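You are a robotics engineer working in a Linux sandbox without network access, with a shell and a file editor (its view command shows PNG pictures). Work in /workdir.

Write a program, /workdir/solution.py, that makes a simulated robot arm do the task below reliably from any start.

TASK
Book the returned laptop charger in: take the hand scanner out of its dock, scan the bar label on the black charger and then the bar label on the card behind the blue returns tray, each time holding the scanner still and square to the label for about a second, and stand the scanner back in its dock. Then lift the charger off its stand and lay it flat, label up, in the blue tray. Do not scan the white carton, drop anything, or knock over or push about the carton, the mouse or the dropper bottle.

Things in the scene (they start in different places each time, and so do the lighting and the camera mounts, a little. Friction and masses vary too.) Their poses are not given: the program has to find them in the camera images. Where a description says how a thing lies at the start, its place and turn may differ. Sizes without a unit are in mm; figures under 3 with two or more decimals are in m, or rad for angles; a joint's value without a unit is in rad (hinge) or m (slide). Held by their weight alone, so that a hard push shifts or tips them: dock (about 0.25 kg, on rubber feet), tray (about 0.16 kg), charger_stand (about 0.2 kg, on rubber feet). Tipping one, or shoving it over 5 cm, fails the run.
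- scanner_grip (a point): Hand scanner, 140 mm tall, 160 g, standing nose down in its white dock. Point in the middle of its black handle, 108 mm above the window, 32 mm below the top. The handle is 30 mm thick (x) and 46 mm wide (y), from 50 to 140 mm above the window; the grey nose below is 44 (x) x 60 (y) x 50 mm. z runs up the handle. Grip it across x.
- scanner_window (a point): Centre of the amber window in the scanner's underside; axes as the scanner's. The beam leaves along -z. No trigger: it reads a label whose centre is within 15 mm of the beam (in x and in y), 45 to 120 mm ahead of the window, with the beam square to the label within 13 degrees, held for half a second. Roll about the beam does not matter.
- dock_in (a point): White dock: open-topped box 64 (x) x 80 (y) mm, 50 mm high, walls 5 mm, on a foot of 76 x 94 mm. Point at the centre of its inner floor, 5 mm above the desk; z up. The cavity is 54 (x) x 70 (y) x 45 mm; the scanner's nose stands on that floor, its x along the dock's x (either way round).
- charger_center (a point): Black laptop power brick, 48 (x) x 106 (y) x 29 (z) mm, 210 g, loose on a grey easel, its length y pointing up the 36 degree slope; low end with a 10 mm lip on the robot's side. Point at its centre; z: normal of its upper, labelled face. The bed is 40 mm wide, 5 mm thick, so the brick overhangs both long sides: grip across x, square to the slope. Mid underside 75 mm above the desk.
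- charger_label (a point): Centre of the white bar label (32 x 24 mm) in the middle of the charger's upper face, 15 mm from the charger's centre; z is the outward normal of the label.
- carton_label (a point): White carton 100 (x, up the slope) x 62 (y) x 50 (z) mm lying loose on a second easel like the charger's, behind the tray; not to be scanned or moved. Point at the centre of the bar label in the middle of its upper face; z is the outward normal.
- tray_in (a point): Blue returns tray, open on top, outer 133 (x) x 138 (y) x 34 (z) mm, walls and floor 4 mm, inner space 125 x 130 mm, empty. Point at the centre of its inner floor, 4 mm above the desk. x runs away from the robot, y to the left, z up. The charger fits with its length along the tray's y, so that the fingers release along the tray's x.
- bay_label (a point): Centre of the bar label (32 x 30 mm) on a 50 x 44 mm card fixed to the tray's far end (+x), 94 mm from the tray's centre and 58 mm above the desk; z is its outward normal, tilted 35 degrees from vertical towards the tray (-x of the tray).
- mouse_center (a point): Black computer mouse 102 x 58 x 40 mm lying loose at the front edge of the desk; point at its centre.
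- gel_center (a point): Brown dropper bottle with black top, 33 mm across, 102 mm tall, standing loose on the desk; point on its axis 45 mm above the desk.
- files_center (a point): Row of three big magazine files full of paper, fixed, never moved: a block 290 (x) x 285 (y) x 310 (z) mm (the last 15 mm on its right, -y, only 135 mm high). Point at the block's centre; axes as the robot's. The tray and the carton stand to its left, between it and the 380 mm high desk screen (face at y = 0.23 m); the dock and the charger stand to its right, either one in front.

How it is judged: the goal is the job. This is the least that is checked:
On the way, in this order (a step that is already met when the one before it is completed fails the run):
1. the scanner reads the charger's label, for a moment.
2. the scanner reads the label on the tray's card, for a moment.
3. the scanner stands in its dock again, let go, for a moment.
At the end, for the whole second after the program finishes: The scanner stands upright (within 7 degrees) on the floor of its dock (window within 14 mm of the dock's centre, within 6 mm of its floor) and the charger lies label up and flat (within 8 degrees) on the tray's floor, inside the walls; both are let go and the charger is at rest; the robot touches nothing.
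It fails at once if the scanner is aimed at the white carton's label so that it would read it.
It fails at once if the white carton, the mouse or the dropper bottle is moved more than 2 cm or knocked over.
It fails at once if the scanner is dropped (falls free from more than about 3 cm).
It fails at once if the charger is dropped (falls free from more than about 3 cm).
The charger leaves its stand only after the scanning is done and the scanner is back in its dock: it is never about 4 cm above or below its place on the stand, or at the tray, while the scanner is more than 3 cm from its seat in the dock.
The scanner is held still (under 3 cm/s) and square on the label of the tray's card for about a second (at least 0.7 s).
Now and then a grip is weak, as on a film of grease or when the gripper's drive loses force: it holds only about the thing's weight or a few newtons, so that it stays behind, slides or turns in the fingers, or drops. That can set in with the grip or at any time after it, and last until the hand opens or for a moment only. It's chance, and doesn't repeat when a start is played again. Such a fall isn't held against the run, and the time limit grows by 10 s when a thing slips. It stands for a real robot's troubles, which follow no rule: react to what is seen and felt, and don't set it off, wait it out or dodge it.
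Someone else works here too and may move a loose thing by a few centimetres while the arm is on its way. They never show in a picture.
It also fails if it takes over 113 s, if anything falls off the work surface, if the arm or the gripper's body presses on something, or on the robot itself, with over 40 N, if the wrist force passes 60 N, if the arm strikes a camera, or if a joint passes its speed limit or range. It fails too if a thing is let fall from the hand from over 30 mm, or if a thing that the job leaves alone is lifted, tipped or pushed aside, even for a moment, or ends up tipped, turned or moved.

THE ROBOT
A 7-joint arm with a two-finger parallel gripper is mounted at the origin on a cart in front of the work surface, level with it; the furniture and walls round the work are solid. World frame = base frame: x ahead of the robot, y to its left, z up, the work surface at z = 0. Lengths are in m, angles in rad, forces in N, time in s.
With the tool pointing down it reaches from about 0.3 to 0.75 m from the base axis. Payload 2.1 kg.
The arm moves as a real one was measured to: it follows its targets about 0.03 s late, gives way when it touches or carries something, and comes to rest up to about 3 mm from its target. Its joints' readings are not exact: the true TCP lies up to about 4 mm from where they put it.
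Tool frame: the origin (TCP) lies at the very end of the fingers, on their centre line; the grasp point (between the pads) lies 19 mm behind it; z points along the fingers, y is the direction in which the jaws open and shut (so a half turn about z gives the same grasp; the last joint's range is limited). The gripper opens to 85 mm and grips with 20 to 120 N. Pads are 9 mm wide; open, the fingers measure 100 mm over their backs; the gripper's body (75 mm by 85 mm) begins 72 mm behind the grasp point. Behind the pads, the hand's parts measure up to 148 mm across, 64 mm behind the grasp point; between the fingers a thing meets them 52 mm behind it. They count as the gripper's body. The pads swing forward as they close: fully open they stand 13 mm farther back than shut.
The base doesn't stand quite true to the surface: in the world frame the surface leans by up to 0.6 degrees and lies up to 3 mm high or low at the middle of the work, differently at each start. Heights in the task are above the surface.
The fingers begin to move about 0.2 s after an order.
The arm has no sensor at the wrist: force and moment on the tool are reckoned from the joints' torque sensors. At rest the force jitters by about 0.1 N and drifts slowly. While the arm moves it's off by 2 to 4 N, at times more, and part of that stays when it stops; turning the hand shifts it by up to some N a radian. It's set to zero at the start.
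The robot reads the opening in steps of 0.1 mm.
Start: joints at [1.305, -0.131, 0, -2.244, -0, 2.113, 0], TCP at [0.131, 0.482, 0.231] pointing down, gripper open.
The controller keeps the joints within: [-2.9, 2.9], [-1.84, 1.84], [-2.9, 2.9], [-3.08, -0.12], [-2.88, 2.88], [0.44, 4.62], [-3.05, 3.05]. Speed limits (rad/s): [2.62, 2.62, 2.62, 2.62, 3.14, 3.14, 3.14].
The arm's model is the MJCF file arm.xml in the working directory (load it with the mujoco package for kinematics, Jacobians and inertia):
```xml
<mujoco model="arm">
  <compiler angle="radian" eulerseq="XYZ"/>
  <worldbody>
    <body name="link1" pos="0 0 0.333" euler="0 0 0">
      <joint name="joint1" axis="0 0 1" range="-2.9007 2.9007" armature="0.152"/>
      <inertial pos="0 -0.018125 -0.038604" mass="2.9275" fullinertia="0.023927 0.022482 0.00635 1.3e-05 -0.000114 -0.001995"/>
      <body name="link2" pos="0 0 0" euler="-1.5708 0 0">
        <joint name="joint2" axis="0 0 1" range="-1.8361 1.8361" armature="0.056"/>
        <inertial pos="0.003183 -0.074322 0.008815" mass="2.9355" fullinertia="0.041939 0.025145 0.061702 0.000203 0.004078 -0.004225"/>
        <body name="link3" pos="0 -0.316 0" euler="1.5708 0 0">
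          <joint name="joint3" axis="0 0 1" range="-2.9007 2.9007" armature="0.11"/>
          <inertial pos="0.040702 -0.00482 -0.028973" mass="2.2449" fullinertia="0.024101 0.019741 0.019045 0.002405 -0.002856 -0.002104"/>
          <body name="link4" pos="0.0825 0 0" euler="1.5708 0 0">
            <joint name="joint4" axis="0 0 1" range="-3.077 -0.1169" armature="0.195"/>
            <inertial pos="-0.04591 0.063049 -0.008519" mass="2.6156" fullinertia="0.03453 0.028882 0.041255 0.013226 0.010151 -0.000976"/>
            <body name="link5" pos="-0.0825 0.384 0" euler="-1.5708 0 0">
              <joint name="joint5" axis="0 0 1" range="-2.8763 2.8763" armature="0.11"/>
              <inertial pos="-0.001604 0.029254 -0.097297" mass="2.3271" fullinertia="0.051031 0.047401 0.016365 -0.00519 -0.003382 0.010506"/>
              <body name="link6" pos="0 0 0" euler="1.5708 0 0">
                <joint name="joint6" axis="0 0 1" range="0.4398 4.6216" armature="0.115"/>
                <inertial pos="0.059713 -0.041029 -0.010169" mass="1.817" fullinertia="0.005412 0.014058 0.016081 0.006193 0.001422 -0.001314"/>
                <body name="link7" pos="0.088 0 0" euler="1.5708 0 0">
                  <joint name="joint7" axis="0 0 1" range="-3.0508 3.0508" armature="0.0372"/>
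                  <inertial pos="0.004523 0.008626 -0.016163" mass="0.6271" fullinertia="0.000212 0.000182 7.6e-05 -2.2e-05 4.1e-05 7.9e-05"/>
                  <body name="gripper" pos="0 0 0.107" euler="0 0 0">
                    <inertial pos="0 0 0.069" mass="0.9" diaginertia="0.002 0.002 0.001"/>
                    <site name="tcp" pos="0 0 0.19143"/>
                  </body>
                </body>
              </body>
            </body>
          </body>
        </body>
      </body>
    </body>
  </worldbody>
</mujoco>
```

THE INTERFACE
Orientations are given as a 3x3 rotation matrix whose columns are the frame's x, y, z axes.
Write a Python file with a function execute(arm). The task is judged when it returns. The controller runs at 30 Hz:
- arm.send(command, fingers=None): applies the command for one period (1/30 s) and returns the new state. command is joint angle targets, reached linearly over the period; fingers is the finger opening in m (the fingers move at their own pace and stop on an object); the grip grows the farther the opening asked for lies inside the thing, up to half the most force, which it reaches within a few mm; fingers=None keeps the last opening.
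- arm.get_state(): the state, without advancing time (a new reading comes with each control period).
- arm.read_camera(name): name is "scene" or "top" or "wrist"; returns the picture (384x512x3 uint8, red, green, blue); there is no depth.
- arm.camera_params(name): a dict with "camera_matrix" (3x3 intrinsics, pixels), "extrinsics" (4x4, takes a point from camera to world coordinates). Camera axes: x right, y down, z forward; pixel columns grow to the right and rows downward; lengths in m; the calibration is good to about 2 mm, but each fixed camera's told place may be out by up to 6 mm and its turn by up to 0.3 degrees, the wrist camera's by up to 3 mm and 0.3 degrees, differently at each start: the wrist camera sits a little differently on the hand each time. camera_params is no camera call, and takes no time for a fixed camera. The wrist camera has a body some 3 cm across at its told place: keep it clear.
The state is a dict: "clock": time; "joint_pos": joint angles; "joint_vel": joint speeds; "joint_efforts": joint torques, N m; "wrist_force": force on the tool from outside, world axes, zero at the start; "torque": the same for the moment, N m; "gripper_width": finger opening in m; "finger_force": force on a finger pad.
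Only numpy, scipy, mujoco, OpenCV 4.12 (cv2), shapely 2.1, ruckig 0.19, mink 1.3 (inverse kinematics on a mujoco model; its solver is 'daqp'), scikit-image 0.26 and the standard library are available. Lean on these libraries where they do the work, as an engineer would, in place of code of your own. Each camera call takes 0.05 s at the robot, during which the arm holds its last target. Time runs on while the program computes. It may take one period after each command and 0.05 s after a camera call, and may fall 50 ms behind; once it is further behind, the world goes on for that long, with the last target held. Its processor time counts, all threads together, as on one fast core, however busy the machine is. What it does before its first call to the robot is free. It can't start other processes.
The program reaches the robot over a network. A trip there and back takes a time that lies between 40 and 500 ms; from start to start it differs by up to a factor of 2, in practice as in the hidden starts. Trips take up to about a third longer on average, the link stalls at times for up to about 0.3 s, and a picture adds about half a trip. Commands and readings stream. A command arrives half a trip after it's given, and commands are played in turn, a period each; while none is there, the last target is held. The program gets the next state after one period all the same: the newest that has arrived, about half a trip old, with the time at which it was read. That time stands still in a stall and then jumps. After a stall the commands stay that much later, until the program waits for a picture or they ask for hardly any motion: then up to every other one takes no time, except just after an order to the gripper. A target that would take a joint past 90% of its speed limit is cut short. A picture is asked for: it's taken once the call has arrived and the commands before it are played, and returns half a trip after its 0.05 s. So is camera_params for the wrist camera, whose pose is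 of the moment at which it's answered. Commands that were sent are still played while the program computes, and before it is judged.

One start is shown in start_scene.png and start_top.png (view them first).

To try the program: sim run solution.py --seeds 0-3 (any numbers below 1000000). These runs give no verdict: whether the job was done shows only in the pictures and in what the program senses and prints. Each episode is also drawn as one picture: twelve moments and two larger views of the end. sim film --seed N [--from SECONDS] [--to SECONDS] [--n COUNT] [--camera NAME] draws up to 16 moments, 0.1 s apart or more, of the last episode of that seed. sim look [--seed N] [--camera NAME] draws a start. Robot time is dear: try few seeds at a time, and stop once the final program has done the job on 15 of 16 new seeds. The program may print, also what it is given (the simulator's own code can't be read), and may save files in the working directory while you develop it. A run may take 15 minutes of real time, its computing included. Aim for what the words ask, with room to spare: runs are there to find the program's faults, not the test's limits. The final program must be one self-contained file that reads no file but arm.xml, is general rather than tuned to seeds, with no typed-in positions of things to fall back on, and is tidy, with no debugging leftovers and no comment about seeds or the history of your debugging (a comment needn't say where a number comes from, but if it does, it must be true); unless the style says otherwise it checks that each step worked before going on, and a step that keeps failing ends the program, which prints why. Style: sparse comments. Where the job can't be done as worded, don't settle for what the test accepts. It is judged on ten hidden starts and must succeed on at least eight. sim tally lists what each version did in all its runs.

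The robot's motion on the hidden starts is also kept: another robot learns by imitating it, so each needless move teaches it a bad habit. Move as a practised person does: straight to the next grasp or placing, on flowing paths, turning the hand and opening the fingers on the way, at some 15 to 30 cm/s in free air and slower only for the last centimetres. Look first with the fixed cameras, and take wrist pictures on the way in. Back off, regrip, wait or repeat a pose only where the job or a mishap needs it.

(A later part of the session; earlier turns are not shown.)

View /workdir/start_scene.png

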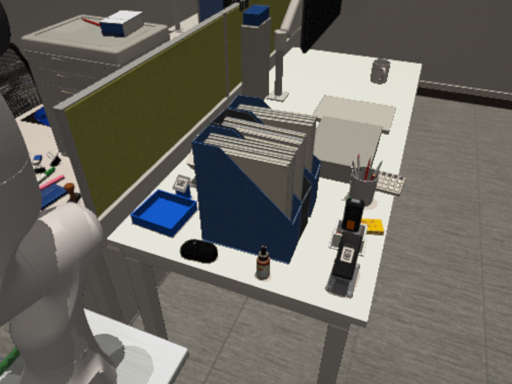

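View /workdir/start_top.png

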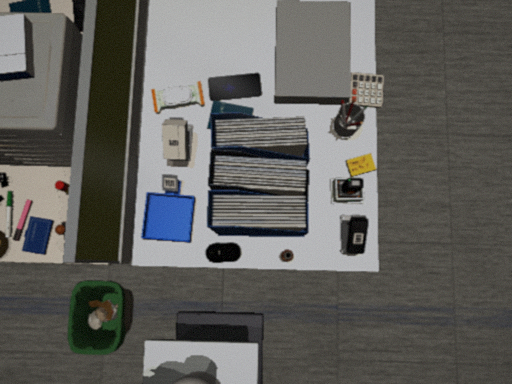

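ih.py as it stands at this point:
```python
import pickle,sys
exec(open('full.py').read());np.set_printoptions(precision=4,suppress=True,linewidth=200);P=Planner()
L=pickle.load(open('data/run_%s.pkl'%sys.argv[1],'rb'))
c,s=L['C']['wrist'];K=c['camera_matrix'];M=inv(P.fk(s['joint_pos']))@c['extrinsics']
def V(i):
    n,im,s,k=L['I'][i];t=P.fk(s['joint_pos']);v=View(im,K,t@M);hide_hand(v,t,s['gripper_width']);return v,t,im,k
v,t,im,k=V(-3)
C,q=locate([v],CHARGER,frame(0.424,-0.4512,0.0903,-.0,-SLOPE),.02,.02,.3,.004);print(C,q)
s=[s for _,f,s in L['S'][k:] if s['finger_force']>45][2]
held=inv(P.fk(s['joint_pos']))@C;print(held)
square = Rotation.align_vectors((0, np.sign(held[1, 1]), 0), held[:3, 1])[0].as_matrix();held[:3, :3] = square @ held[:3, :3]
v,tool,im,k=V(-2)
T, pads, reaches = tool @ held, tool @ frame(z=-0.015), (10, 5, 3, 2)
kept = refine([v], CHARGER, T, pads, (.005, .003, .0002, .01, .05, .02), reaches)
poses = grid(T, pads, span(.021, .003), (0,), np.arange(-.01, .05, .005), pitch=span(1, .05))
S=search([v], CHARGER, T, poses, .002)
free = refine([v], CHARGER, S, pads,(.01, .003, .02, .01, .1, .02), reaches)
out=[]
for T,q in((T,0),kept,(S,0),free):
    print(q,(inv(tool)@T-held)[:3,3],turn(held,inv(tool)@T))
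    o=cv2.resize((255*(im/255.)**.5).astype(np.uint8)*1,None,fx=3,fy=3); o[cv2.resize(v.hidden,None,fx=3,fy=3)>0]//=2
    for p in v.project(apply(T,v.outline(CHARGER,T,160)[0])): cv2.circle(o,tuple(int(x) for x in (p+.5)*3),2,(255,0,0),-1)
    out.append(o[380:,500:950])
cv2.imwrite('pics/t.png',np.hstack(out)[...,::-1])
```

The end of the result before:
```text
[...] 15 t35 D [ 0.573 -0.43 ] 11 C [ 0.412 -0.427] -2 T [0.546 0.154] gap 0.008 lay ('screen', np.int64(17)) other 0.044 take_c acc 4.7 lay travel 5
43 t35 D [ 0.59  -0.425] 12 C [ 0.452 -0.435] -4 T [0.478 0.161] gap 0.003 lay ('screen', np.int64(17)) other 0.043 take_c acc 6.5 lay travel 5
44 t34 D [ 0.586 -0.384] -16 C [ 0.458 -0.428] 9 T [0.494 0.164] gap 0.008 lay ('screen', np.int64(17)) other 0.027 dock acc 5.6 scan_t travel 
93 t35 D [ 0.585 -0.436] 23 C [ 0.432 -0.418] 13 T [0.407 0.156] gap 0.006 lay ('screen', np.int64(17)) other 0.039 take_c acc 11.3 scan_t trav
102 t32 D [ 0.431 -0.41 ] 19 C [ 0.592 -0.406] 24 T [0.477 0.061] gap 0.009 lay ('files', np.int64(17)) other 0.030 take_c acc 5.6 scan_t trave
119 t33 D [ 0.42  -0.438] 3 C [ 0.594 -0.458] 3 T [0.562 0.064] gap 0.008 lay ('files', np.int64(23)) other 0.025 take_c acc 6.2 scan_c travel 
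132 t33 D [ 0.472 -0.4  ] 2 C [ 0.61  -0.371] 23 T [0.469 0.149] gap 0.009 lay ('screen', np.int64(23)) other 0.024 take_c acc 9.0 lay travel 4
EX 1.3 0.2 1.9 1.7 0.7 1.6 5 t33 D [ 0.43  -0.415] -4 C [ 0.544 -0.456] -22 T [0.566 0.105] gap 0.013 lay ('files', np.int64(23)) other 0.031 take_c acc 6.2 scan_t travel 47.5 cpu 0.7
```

```bash
cd /workdir && md5sum solution.py && sim run solution.py --seeds 120-125
```

```text
82bd50aed9820e08ee623481b44e65ae  solution.py
seed 120: ran (36.07 s, 1.02 s of it while the program computed)
  peaks (forces smoothed over 0.04 s; joint_speed as a share of its limit): {'wrist_N': 8.46, 'joint_speed': 0.51}
  printed:
     11.3 s: held the scanner on the charger's label for 0.8 s, 3 mm and 2 degrees off
     15.5 s: held the scanner on the tray's label for 0.8 s, 6 mm and 0 degrees off
     22.2 s: docked the scanner, 1 mm and 1 degrees off
     33.8 s: laid the charger, 4 mm from where it was held
     34.6 s: done
seed 121: ran (41.51 s, 1.58 s of it while the program computed)
  peaks (forces smoothed over 0.04 s; joint_speed as a share of its limit): {'wrist_N': 10.25, 'joint_speed': 0.6}; upsets: ['tray was moved 15 mm at 14.8 s']
  printed:
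     11.9 s: held the scanner on the charger's label for 0.9 s, 2 mm and 2 degrees off
     17.0 s: held the scanner on the tray's label for 0.9 s, 2 mm and 0 degrees off
     23.8 s: docked the scanner, 1 mm and 1 degrees off
     29.8 s: returning the charger: the grip went weak
     38.8 s: laid the charger, 1 mm from where it was held
     40.0 s: done
seed 122: ran (38.48 s, 1.13 s of it while the program computed)
  peaks (forces smoothed over 0.04 s; joint_speed as a share of its limit): {'wrist_N': 8.45, 'joint_speed': 0.51}; upsets: ['tray was moved 25 mm at 15.1 s']
  printed:
     12.1 s: held the scanner on the charger's label for 0.9 s, 3 mm and 2 degrees off
     17.4 s: held the scanner on the tray's label for 0.9 s, 2 mm and 0 degrees off
     24.3 s: docked the scanner, 1 mm and 1 degrees off
     36.1 s: laid the charger, 2 mm from where it was held
     36.9 s: done
seed 123: ran (37.13 s, 1.3 s of it while the program computed)
  peaks (forces smoothed over 0.04 s; joint_speed as a share of its limit): {'wrist_N': 6.44, 'joint_speed': 0.62}; upsets: ['tray was moved 18 mm at 13.4 s']
  printed:
     10.9 s: held the scanner on the charger's label for 1.0 s, 4 mm and 2 degrees off
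     16.4 s: held the scanner on the tray's label for 1.0 s, 2 mm and 0 degrees off
     22.9 s: docked the scanner, 2 mm and 1 degrees off
     34.7 s: laid the charger, 4 mm from where it was held
     35.5 s: done
seed 124: ran (39.6 s, 1.36 s of it while the program computed)
  peaks (forces smoothed over 0.04 s; joint_speed as a share of its limit): {'wrist_N': 7.56, 'joint_speed': 0.49}
  printed:
     14.3 s: held the scanner on the charger's label for 0.9 s, 2 mm and 1 degrees off
     18.8 s: held the scanner on the tray's label for 0.9 s, 3 mm and 0 degrees off
     25.4 s: docked the scanner, 2 mm and 1 degrees off
     37.2 s: laid the charger, 0 mm from where it was held
     38.0 s: done
seed 125: ran (37.96 s, 1.19 s of it while the program computed)
  peaks (forces smoothed over 0.04 s; joint_speed as a share of its limit): {'wrist_N': 9.72, 'joint_speed': 0.52}; upsets: ['tray was moved 32 mm at 14.1 s']
  printed:
     11.6 s: held the scanner on the charger's label for 0.9 s, 4 mm and 2 degrees off
     16.6 s: held the scanner on the tray's label for 0.9 s, 1 mm and 0 degrees off
     23.6 s: docked the scanner, 1 mm and 1 degrees off
     35.6 s: laid the charger, 4 mm from where it was held
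     36.5 s: done
seed 120 drawn, picture: /workdir/pics/film_60_120.png
seed 121 drawn, picture: /workdir/pics/film_60_121.png
seed 122 drawn, picture: /workdir/pics/film_60_122.png
seed 123 drawn, picture: /workdir/pics/film_60_123.png
seed 124 drawn, picture: /workdir/pics/film_60_124.png
seed 125 drawn, picture: /workdir/pics/film_60_125.png
6 run
```

```bash
cd /workdir && sim run solution.py --seeds 126-130
```

```text
seed 126: ran (38.92 s, 1.12 s of it while the program computed)
  peaks (forces smoothed over 0.04 s; joint_speed as a share of its limit): {'wrist_N': 8.7, 'joint_speed': 0.51}; upsets: ['tray was moved 18 mm at 15.1 s']
  printed:
     12.1 s: held the scanner on the charger's label for 0.9 s, 6 mm and 2 degrees off
     17.6 s: held the scanner on the tray's label for 1.0 s, 2 mm and 0 degrees off
     24.6 s: docked the scanner, 2 mm and 1 degrees off
     36.6 s: laid the charger, 4 mm from where it was held
     37.4 s: done
seed 127: ran (37.19 s, 1.01 s of it while the program computed)
  peaks (forces smoothed over 0.04 s; joint_speed as a share of its limit): {'wrist_N': 7.29, 'joint_speed': 0.48}
  printed:
     11.5 s: held the scanner on the charger's label for 0.8 s, 2 mm and 2 degrees off
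     15.9 s: held the scanner on the tray's label for 0.9 s, 1 mm and 2 degrees off
     22.9 s: docked the scanner, 1 mm and 1 degrees off
     34.9 s: laid the charger, 1 mm from where it was held
     35.7 s: done
seed 128: ran (35.78 s, 1.17 s of it while the program computed)
  peaks (forces smoothed over 0.04 s; joint_speed as a share of its limit): {'wrist_N': 16.16, 'joint_speed': 0.62}
  printed:
     11.2 s: held the scanner on the charger's label for 0.8 s, 1 mm and 2 degrees off
     15.4 s: held the scanner on the tray's label for 0.8 s, 2 mm and 0 degrees off
     22.1 s: docked the scanner, 1 mm and 1 degrees off
     33.6 s: laid the charger, 6 mm from where it was held
     34.3 s: done
seed 129: ran (35.25 s, 1.28 s of it while the program computed)
  peaks (forces smoothed over 0.04 s; joint_speed as a share of its limit): {'wrist_N': 5.66, 'joint_speed': 0.64}
  printed:
     10.2 s: held the scanner on the charger's label for 0.8 s, 3 mm and 2 degrees off
     14.4 s: held the scanner on the tray's label for 0.8 s, 6 mm and 0 degrees off
     20.7 s: docked the scanner, 2 mm and 1 degrees off
     33.0 s: laid the charger, 1 mm from where it was held
     33.8 s: done
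seed 130: ran (37.18 s, 1.16 s of it while the program computed)
  peaks (forces smoothed over 0.04 s; joint_speed as a share of its limit): {'wrist_N': 5.41, 'joint_speed': 0.57}; upsets: ['tray was moved 34 mm at 13.4 s']
  printed:
     10.8 s: held the scanner on the charger's label for 0.9 s, 4 mm and 2 degrees off
     16.3 s: held the scanner on the tray's label for 1.0 s, 2 mm and 1 degrees off
     22.9 s: docked the scanner, 1 mm and 1 degrees off
     34.9 s: laid the charger, 2 mm from where it was held
     35.6 s: done
seed 126 drawn, picture: /workdir/pics/film_65_126.png
seed 127 drawn, picture: /workdir/pics/film_65_127.png
seed 128 drawn, picture: /workdir/pics/film_65_128.png
seed 129 drawn, picture: /workdir/pics/film_65_129.png
seed 130 drawn, picture: /workdir/pics/film_65_130.png
5 run
```

```bash
cd /workdir && sim run solution.py --seeds 131-135; sim film --seed 128 --from 31.5 --to 34.2 --n 12 --camera wrist
python - <<'E'
import cv2,glob,numpy as np
for k,r in enumerate((range(120,128),range(128,136))):
    ims=[]
    for s in r:
        im=cv2.imread(sorted(glob.glob(f'pics/film_*_{s}.png'))[-1])
        end=cv2.resize(im[675:],(900,338)); cv2.putText(end,str(s),(400,30),0,1,(0,0,255),2); ims.append(end)
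    cv2.imwrite(f'pics/ends{k}.png',np.vstack([np.hstack(ims[i:i+2]) for i in range(0,8,2)]))
E
```

View /workdir/pics/ends0.png

View /workdir/pics/ends1.png

```text
seed 131: ran (36.41 s, 1.11 s of it while the program computed)
  peaks (forces smoothed over 0.04 s; joint_speed as a share of its limit): {'wrist_N': 8.26, 'joint_speed': 0.5}
  printed:
     11.4 s: held the scanner on the charger's label for 0.8 s, 2 mm and 2 degrees off
     15.6 s: held the scanner on the tray's label for 0.8 s, 3 mm and 1 degrees off
     22.4 s: docked the scanner, 1 mm and 1 degrees off
     34.2 s: laid the charger, 0 mm from where it was held
     35.0 s: done
seed 132: ran (35.03 s, 1.27 s of it while the program computed)
  peaks (forces smoothed over 0.04 s; joint_speed as a share of its limit): {'wrist_N': 7.17, 'joint_speed': 0.56}
  printed:
     10.2 s: held the scanner on the charger's label for 0.9 s, 6 mm and 2 degrees off
     14.5 s: held the scanner on the tray's label for 0.9 s, 3 mm and 1 degrees off
     20.9 s: docked the scanner, 1 mm and 1 degrees off
     32.8 s: laid the charger, 0 mm from where it was held
     33.5 s: done
seed 133: ran (39.17 s, 1.37 s of it while the program computed)
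  peaks (forces smoothed over 0.04 s; joint_speed as a share of its limit): {'wrist_N': 8.72, 'joint_speed': 0.59}; upsets: ['tray was moved 21 mm at 14.5 s']
  printed:
     12.0 s: held the scanner on the charger's label for 0.9 s, 2 mm and 2 degrees off
     17.4 s: held the scanner on the tray's label for 1.0 s, 3 mm and 0 degrees off
     24.5 s: docked the scanner, 1 mm and 1 degrees off
     36.8 s: laid the charger, 2 mm from where it was held
     37.6 s: done
seed 134: ran (37.73 s, 1.17 s of it while the program computed)
  peaks (forces smoothed over 0.04 s; joint_speed as a share of its limit): {'wrist_N': 7.7, 'joint_speed': 0.62}
  printed:
     12.1 s: held the scanner on the charger's label for 0.9 s, 1 mm and 2 degrees off
     16.4 s: held the scanner on the tray's label for 0.9 s, 7 mm and 1 degrees off
     23.3 s: docked the scanner, 1 mm and 0 degrees off
     35.4 s: laid the charger, 1 mm from where it was held
     36.2 s: done
seed 135: ran (43.63 s, 1.43 s of it while the program computed)
  peaks (forces smoothed over 0.04 s; joint_speed as a share of its limit): {'wrist_N': 8.42, 'joint_speed': 0.5}
  printed:
     10.0 s: docked the scanner, 3 mm and 1 degrees off
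     10.0 s: scanning: the grip went weak
     13.4 s: docked the scanner, 4 mm and 1 degrees off
     13.4 s: scanning: the grip went weak
     18.4 s: held the scanner on the charger's label for 0.9 s, 4 mm and 2 degrees off
     22.5 s: held the scanner on the tray's label for 0.9 s, 5 mm and 1 degrees off
     29.3 s: docked the scanner, 2 mm and 1 degrees off
     41.3 s: laid the charger, 1 mm from where it was held
     42.1 s: done
seed 131 drawn, picture: /workdir/pics/film_70_131.png
seed 132 drawn, picture: /workdir/pics/film_70_132.png
seed 133 drawn, picture: /workdir/pics/film_70_133.png
seed 134 drawn, picture: /workdir/pics/film_70_134.png
seed 135 drawn, picture: /workdir/pics/film_70_135.png
5 run
picture: /workdir/pics/part_7_128.png
```

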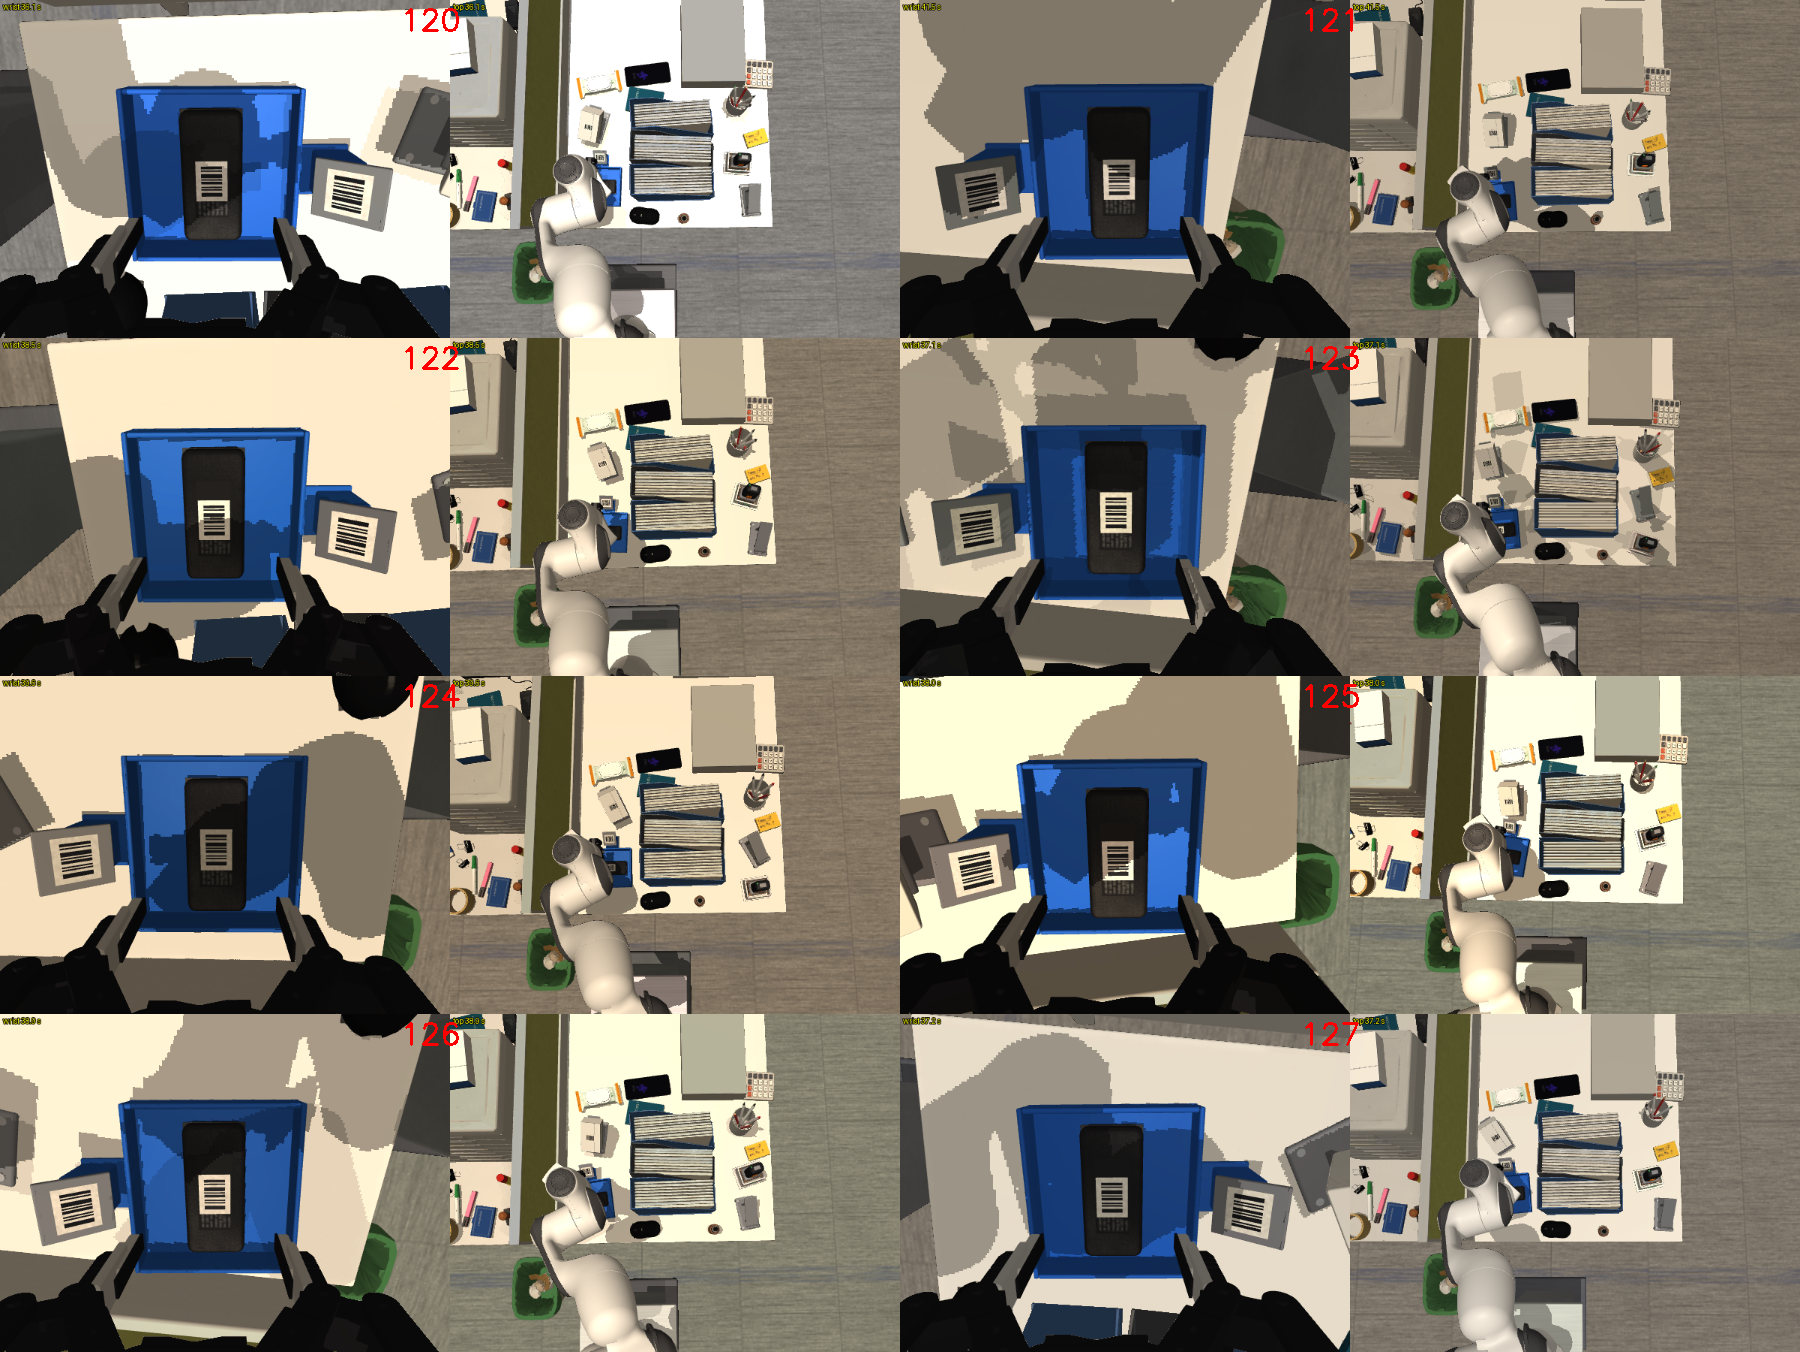

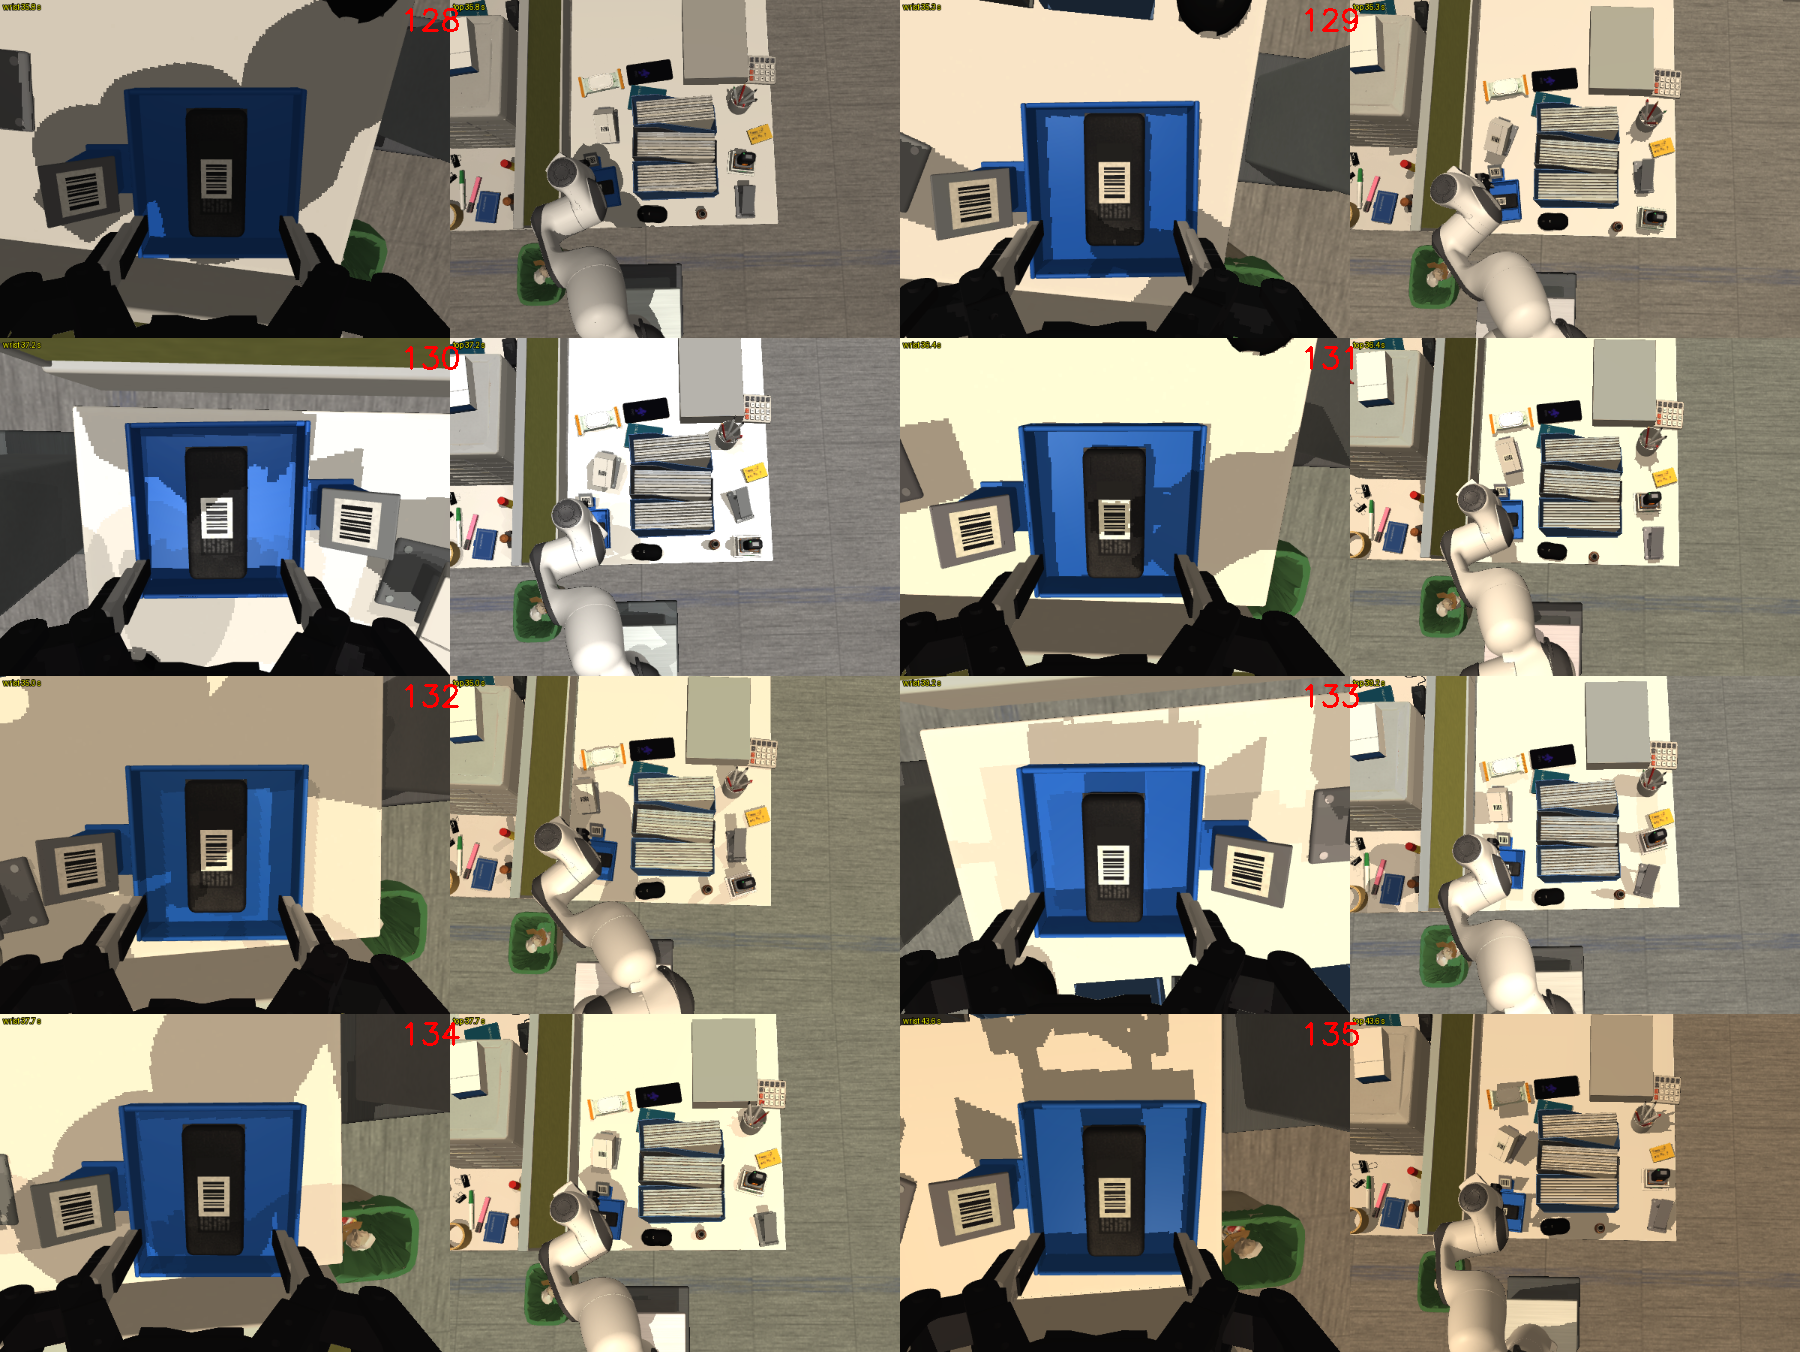

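View /workdir/pics/part_7_128.png

```bash
cd /workdir && sim film --seed 135 --from 7 --to 16 --n 16 --camera wrist; sim tally | tail -25; md5sum solution.py; grep -nE 'DEBUG|seed|pickle|open\(' solution.py; grep -n '^import\|^from' solution.py
```

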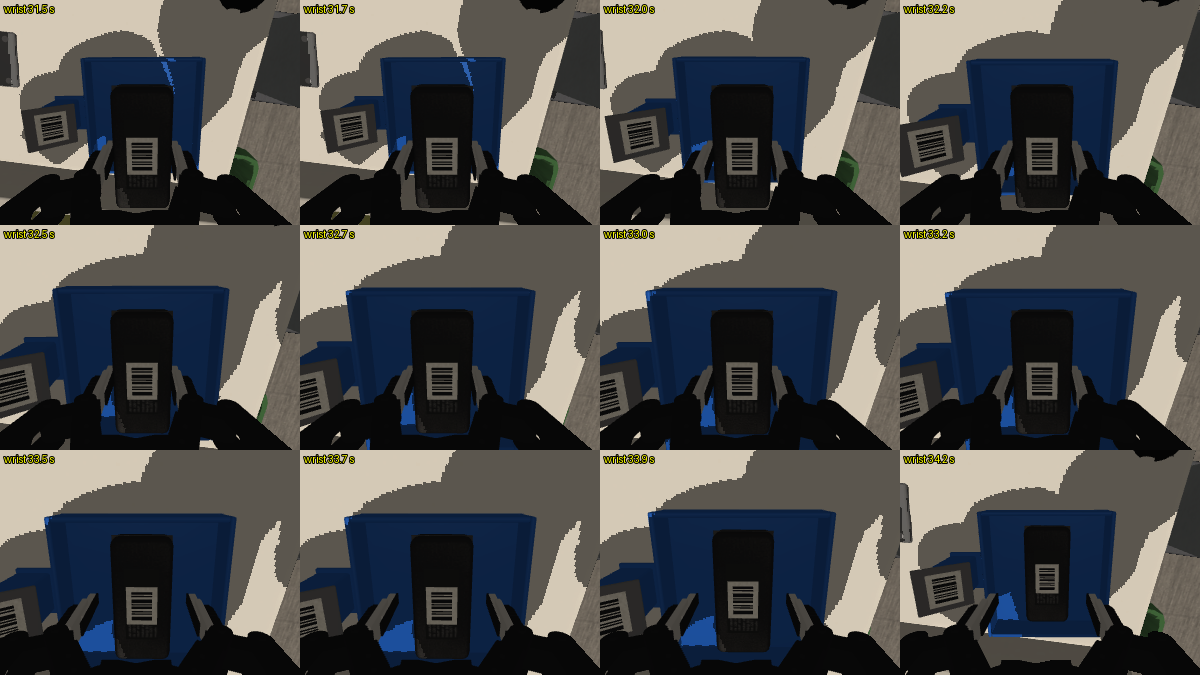

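```text
picture: /workdir/pics/part_8_135.png
versions 1-8: 30 runs
version 9, i3.py: 1 runs, on seeds 12; peak wrist force 6 N, highest fall 0 mm, largest shift of a thing to be left alone 0 mm
version 10, i1.py: 1 runs, on seeds 17; peak wrist force 14 N, highest fall 634 mm, largest shift of a thing to be left alone 4 mm
version 11, i2.py: 1 runs, on seeds 18; peak wrist force 7 N, highest fall 0 mm, largest shift of a thing to be left alone 0 mm
version 12, i3.py: 1 runs, on seeds 7; peak wrist force 5 N, highest fall 11 mm, largest shift of a thing to be left alone 1 mm
version 13, i1.py: 1 runs, on seeds 17; peak wrist force 8 N, highest fall 0 mm, largest shift of a thing to be left alone 1 mm
version 14, i2.py: 1 runs, on seeds 19; peak wrist force 6 N, highest fall 0 mm, largest shift of a thing to be left alone 0 mm
version 15, i3.py: 1 runs, on seeds 20; peak wrist force 8 N, highest fall 0 mm, largest shift of a thing to be left alone 1 mm
version 16, solution.py: 10 runs, on seeds 100-109; peak wrist force 10 N, highest fall 4 mm, largest shift of a thing to be left alone 3 mm
version 17, dev.py: 1 runs, on seeds 109; peak wrist force 6 N, highest fall 4 mm, largest shift of a thing to be left alone 0 mm
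version 18, solution.py: 5 runs, on seeds 109-113; peak wrist force 11 N, highest fall 2 mm, largest shift of a thing to be left alone 1 mm
version 19, dev.py: 1 runs, on seeds 113; peak wrist force 6 N, highest fall 0 mm, largest shift of a thing to be left alone 0 mm
version 20, solution.py as it stands: 16 runs, on seeds 120-135; peak wrist force 16 N, highest fall 0 mm, largest shift of a thing to be left alone 1 mm
82bd50aed9820e08ee623481b44e65ae  solution.py
2:from contextlib import suppress
3:from typing import NamedTuple
5:import cv2
6:import mujoco
7:import numpy as np
8:from scipy.linalg import block_diag
9:from scipy.optimize import least_squares
10:from scipy.spatial.transform import Rotation
```

View /workdir/pics/part_8_135.png

```bash
cd /workdir && for s in 100 101 102 103 104 105 106 107 108; do sim film --seed $s --n 2 --camera top; done; python - <<'E'
import cv2,glob,numpy as np,os
rows=[]
for s in range(100,109):
    im=cv2.imread(max(glob.glob(f'pics/part_*_{s}.png'),key=os.path.getmtime));print(im.shape)
    w=im.shape[0]*4//3;a,b=im[:,:w],im[:,w:2*w]
    g=lambda x:cv2.cvtColor(x,cv2.COLOR_BGR2GRAY)
    o=np.dstack([g(a),g(a),g(b)]);h=o.shape[0]
    o=cv2.resize(o[int(.2*h):int(.75*h),int(.25*w):int(.8*w)],(600,450),interpolation=cv2.INTER_CUBIC);cv2.putText(o,str(s),(10,30),0,1,(0,160,0),2);rows.append(o)
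cv2.imwrite('pics/t.png',np.vstack([np.hstack(rows[i:i+3]) for i in (0,3,6)]))
E
```

View /workdir/pics/t.png

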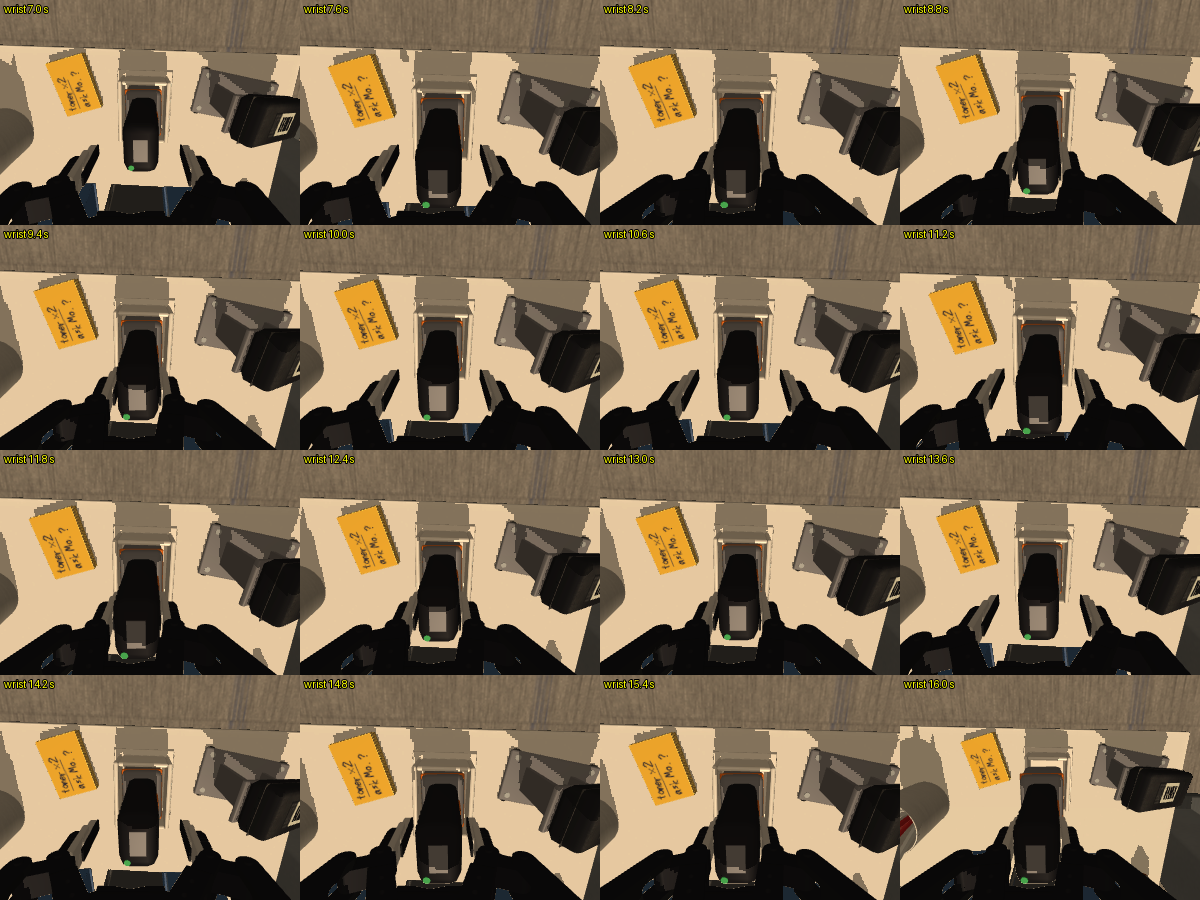

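```text
picture: /workdir/pics/part_9_100.png
picture: /workdir/pics/part_10_101.png
picture: /workdir/pics/part_11_102.png
picture: /workdir/pics/part_12_103.png
picture: /workdir/pics/part_13_104.png
picture: /workdir/pics/part_14_105.png
picture: /workdir/pics/part_15_106.png
picture: /workdir/pics/part_16_107.png
picture: /workdir/pics/part_17_108.png
(450, 1200, 3)
(450, 1200, 3)
(450, 1200, 3)
(450, 1200, 3)
(450, 1200, 3)
(450, 1200, 3)
(450, 1200, 3)
(450, 1200, 3)
(450, 1200, 3)
```

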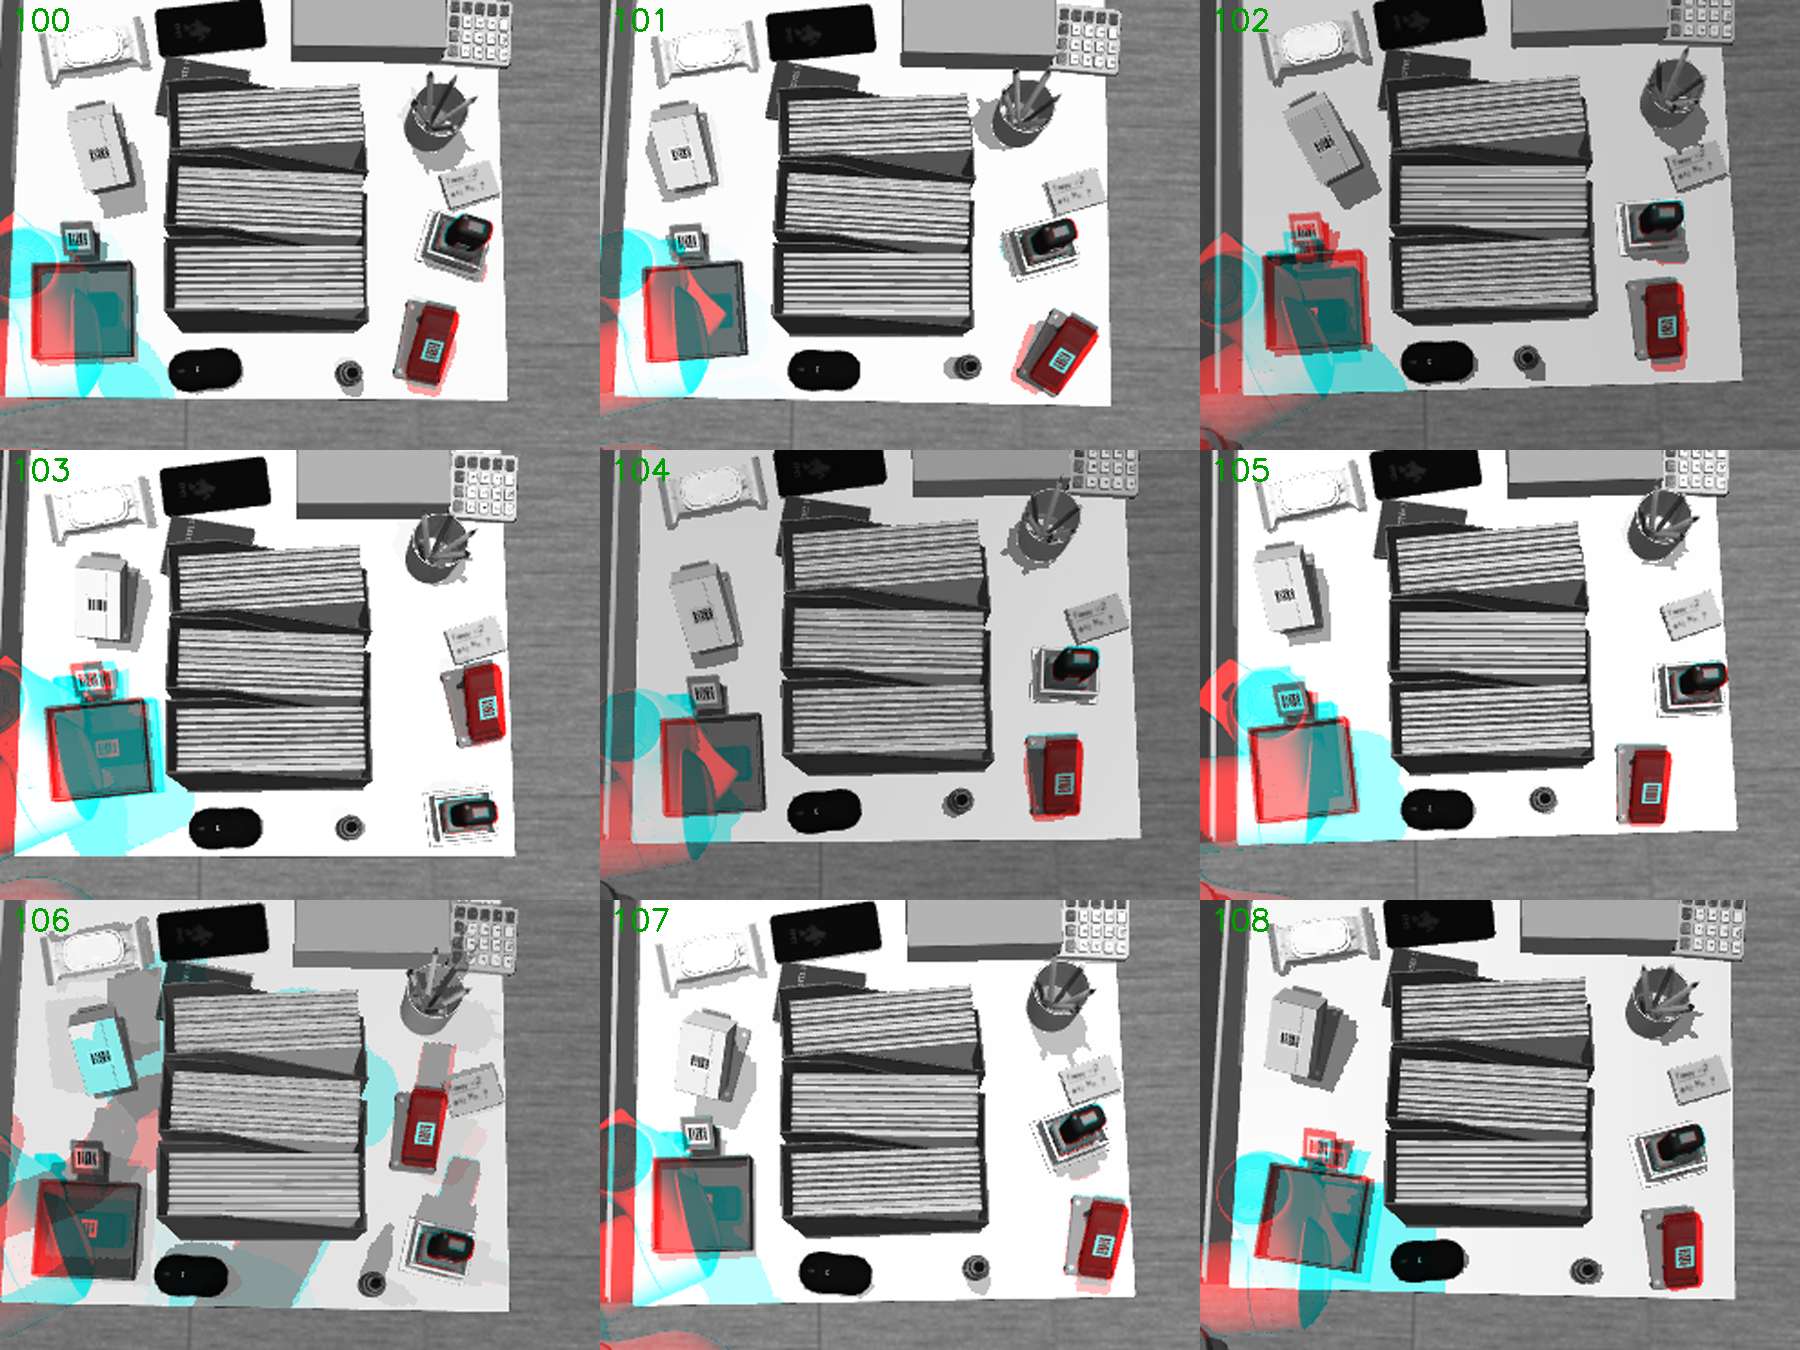

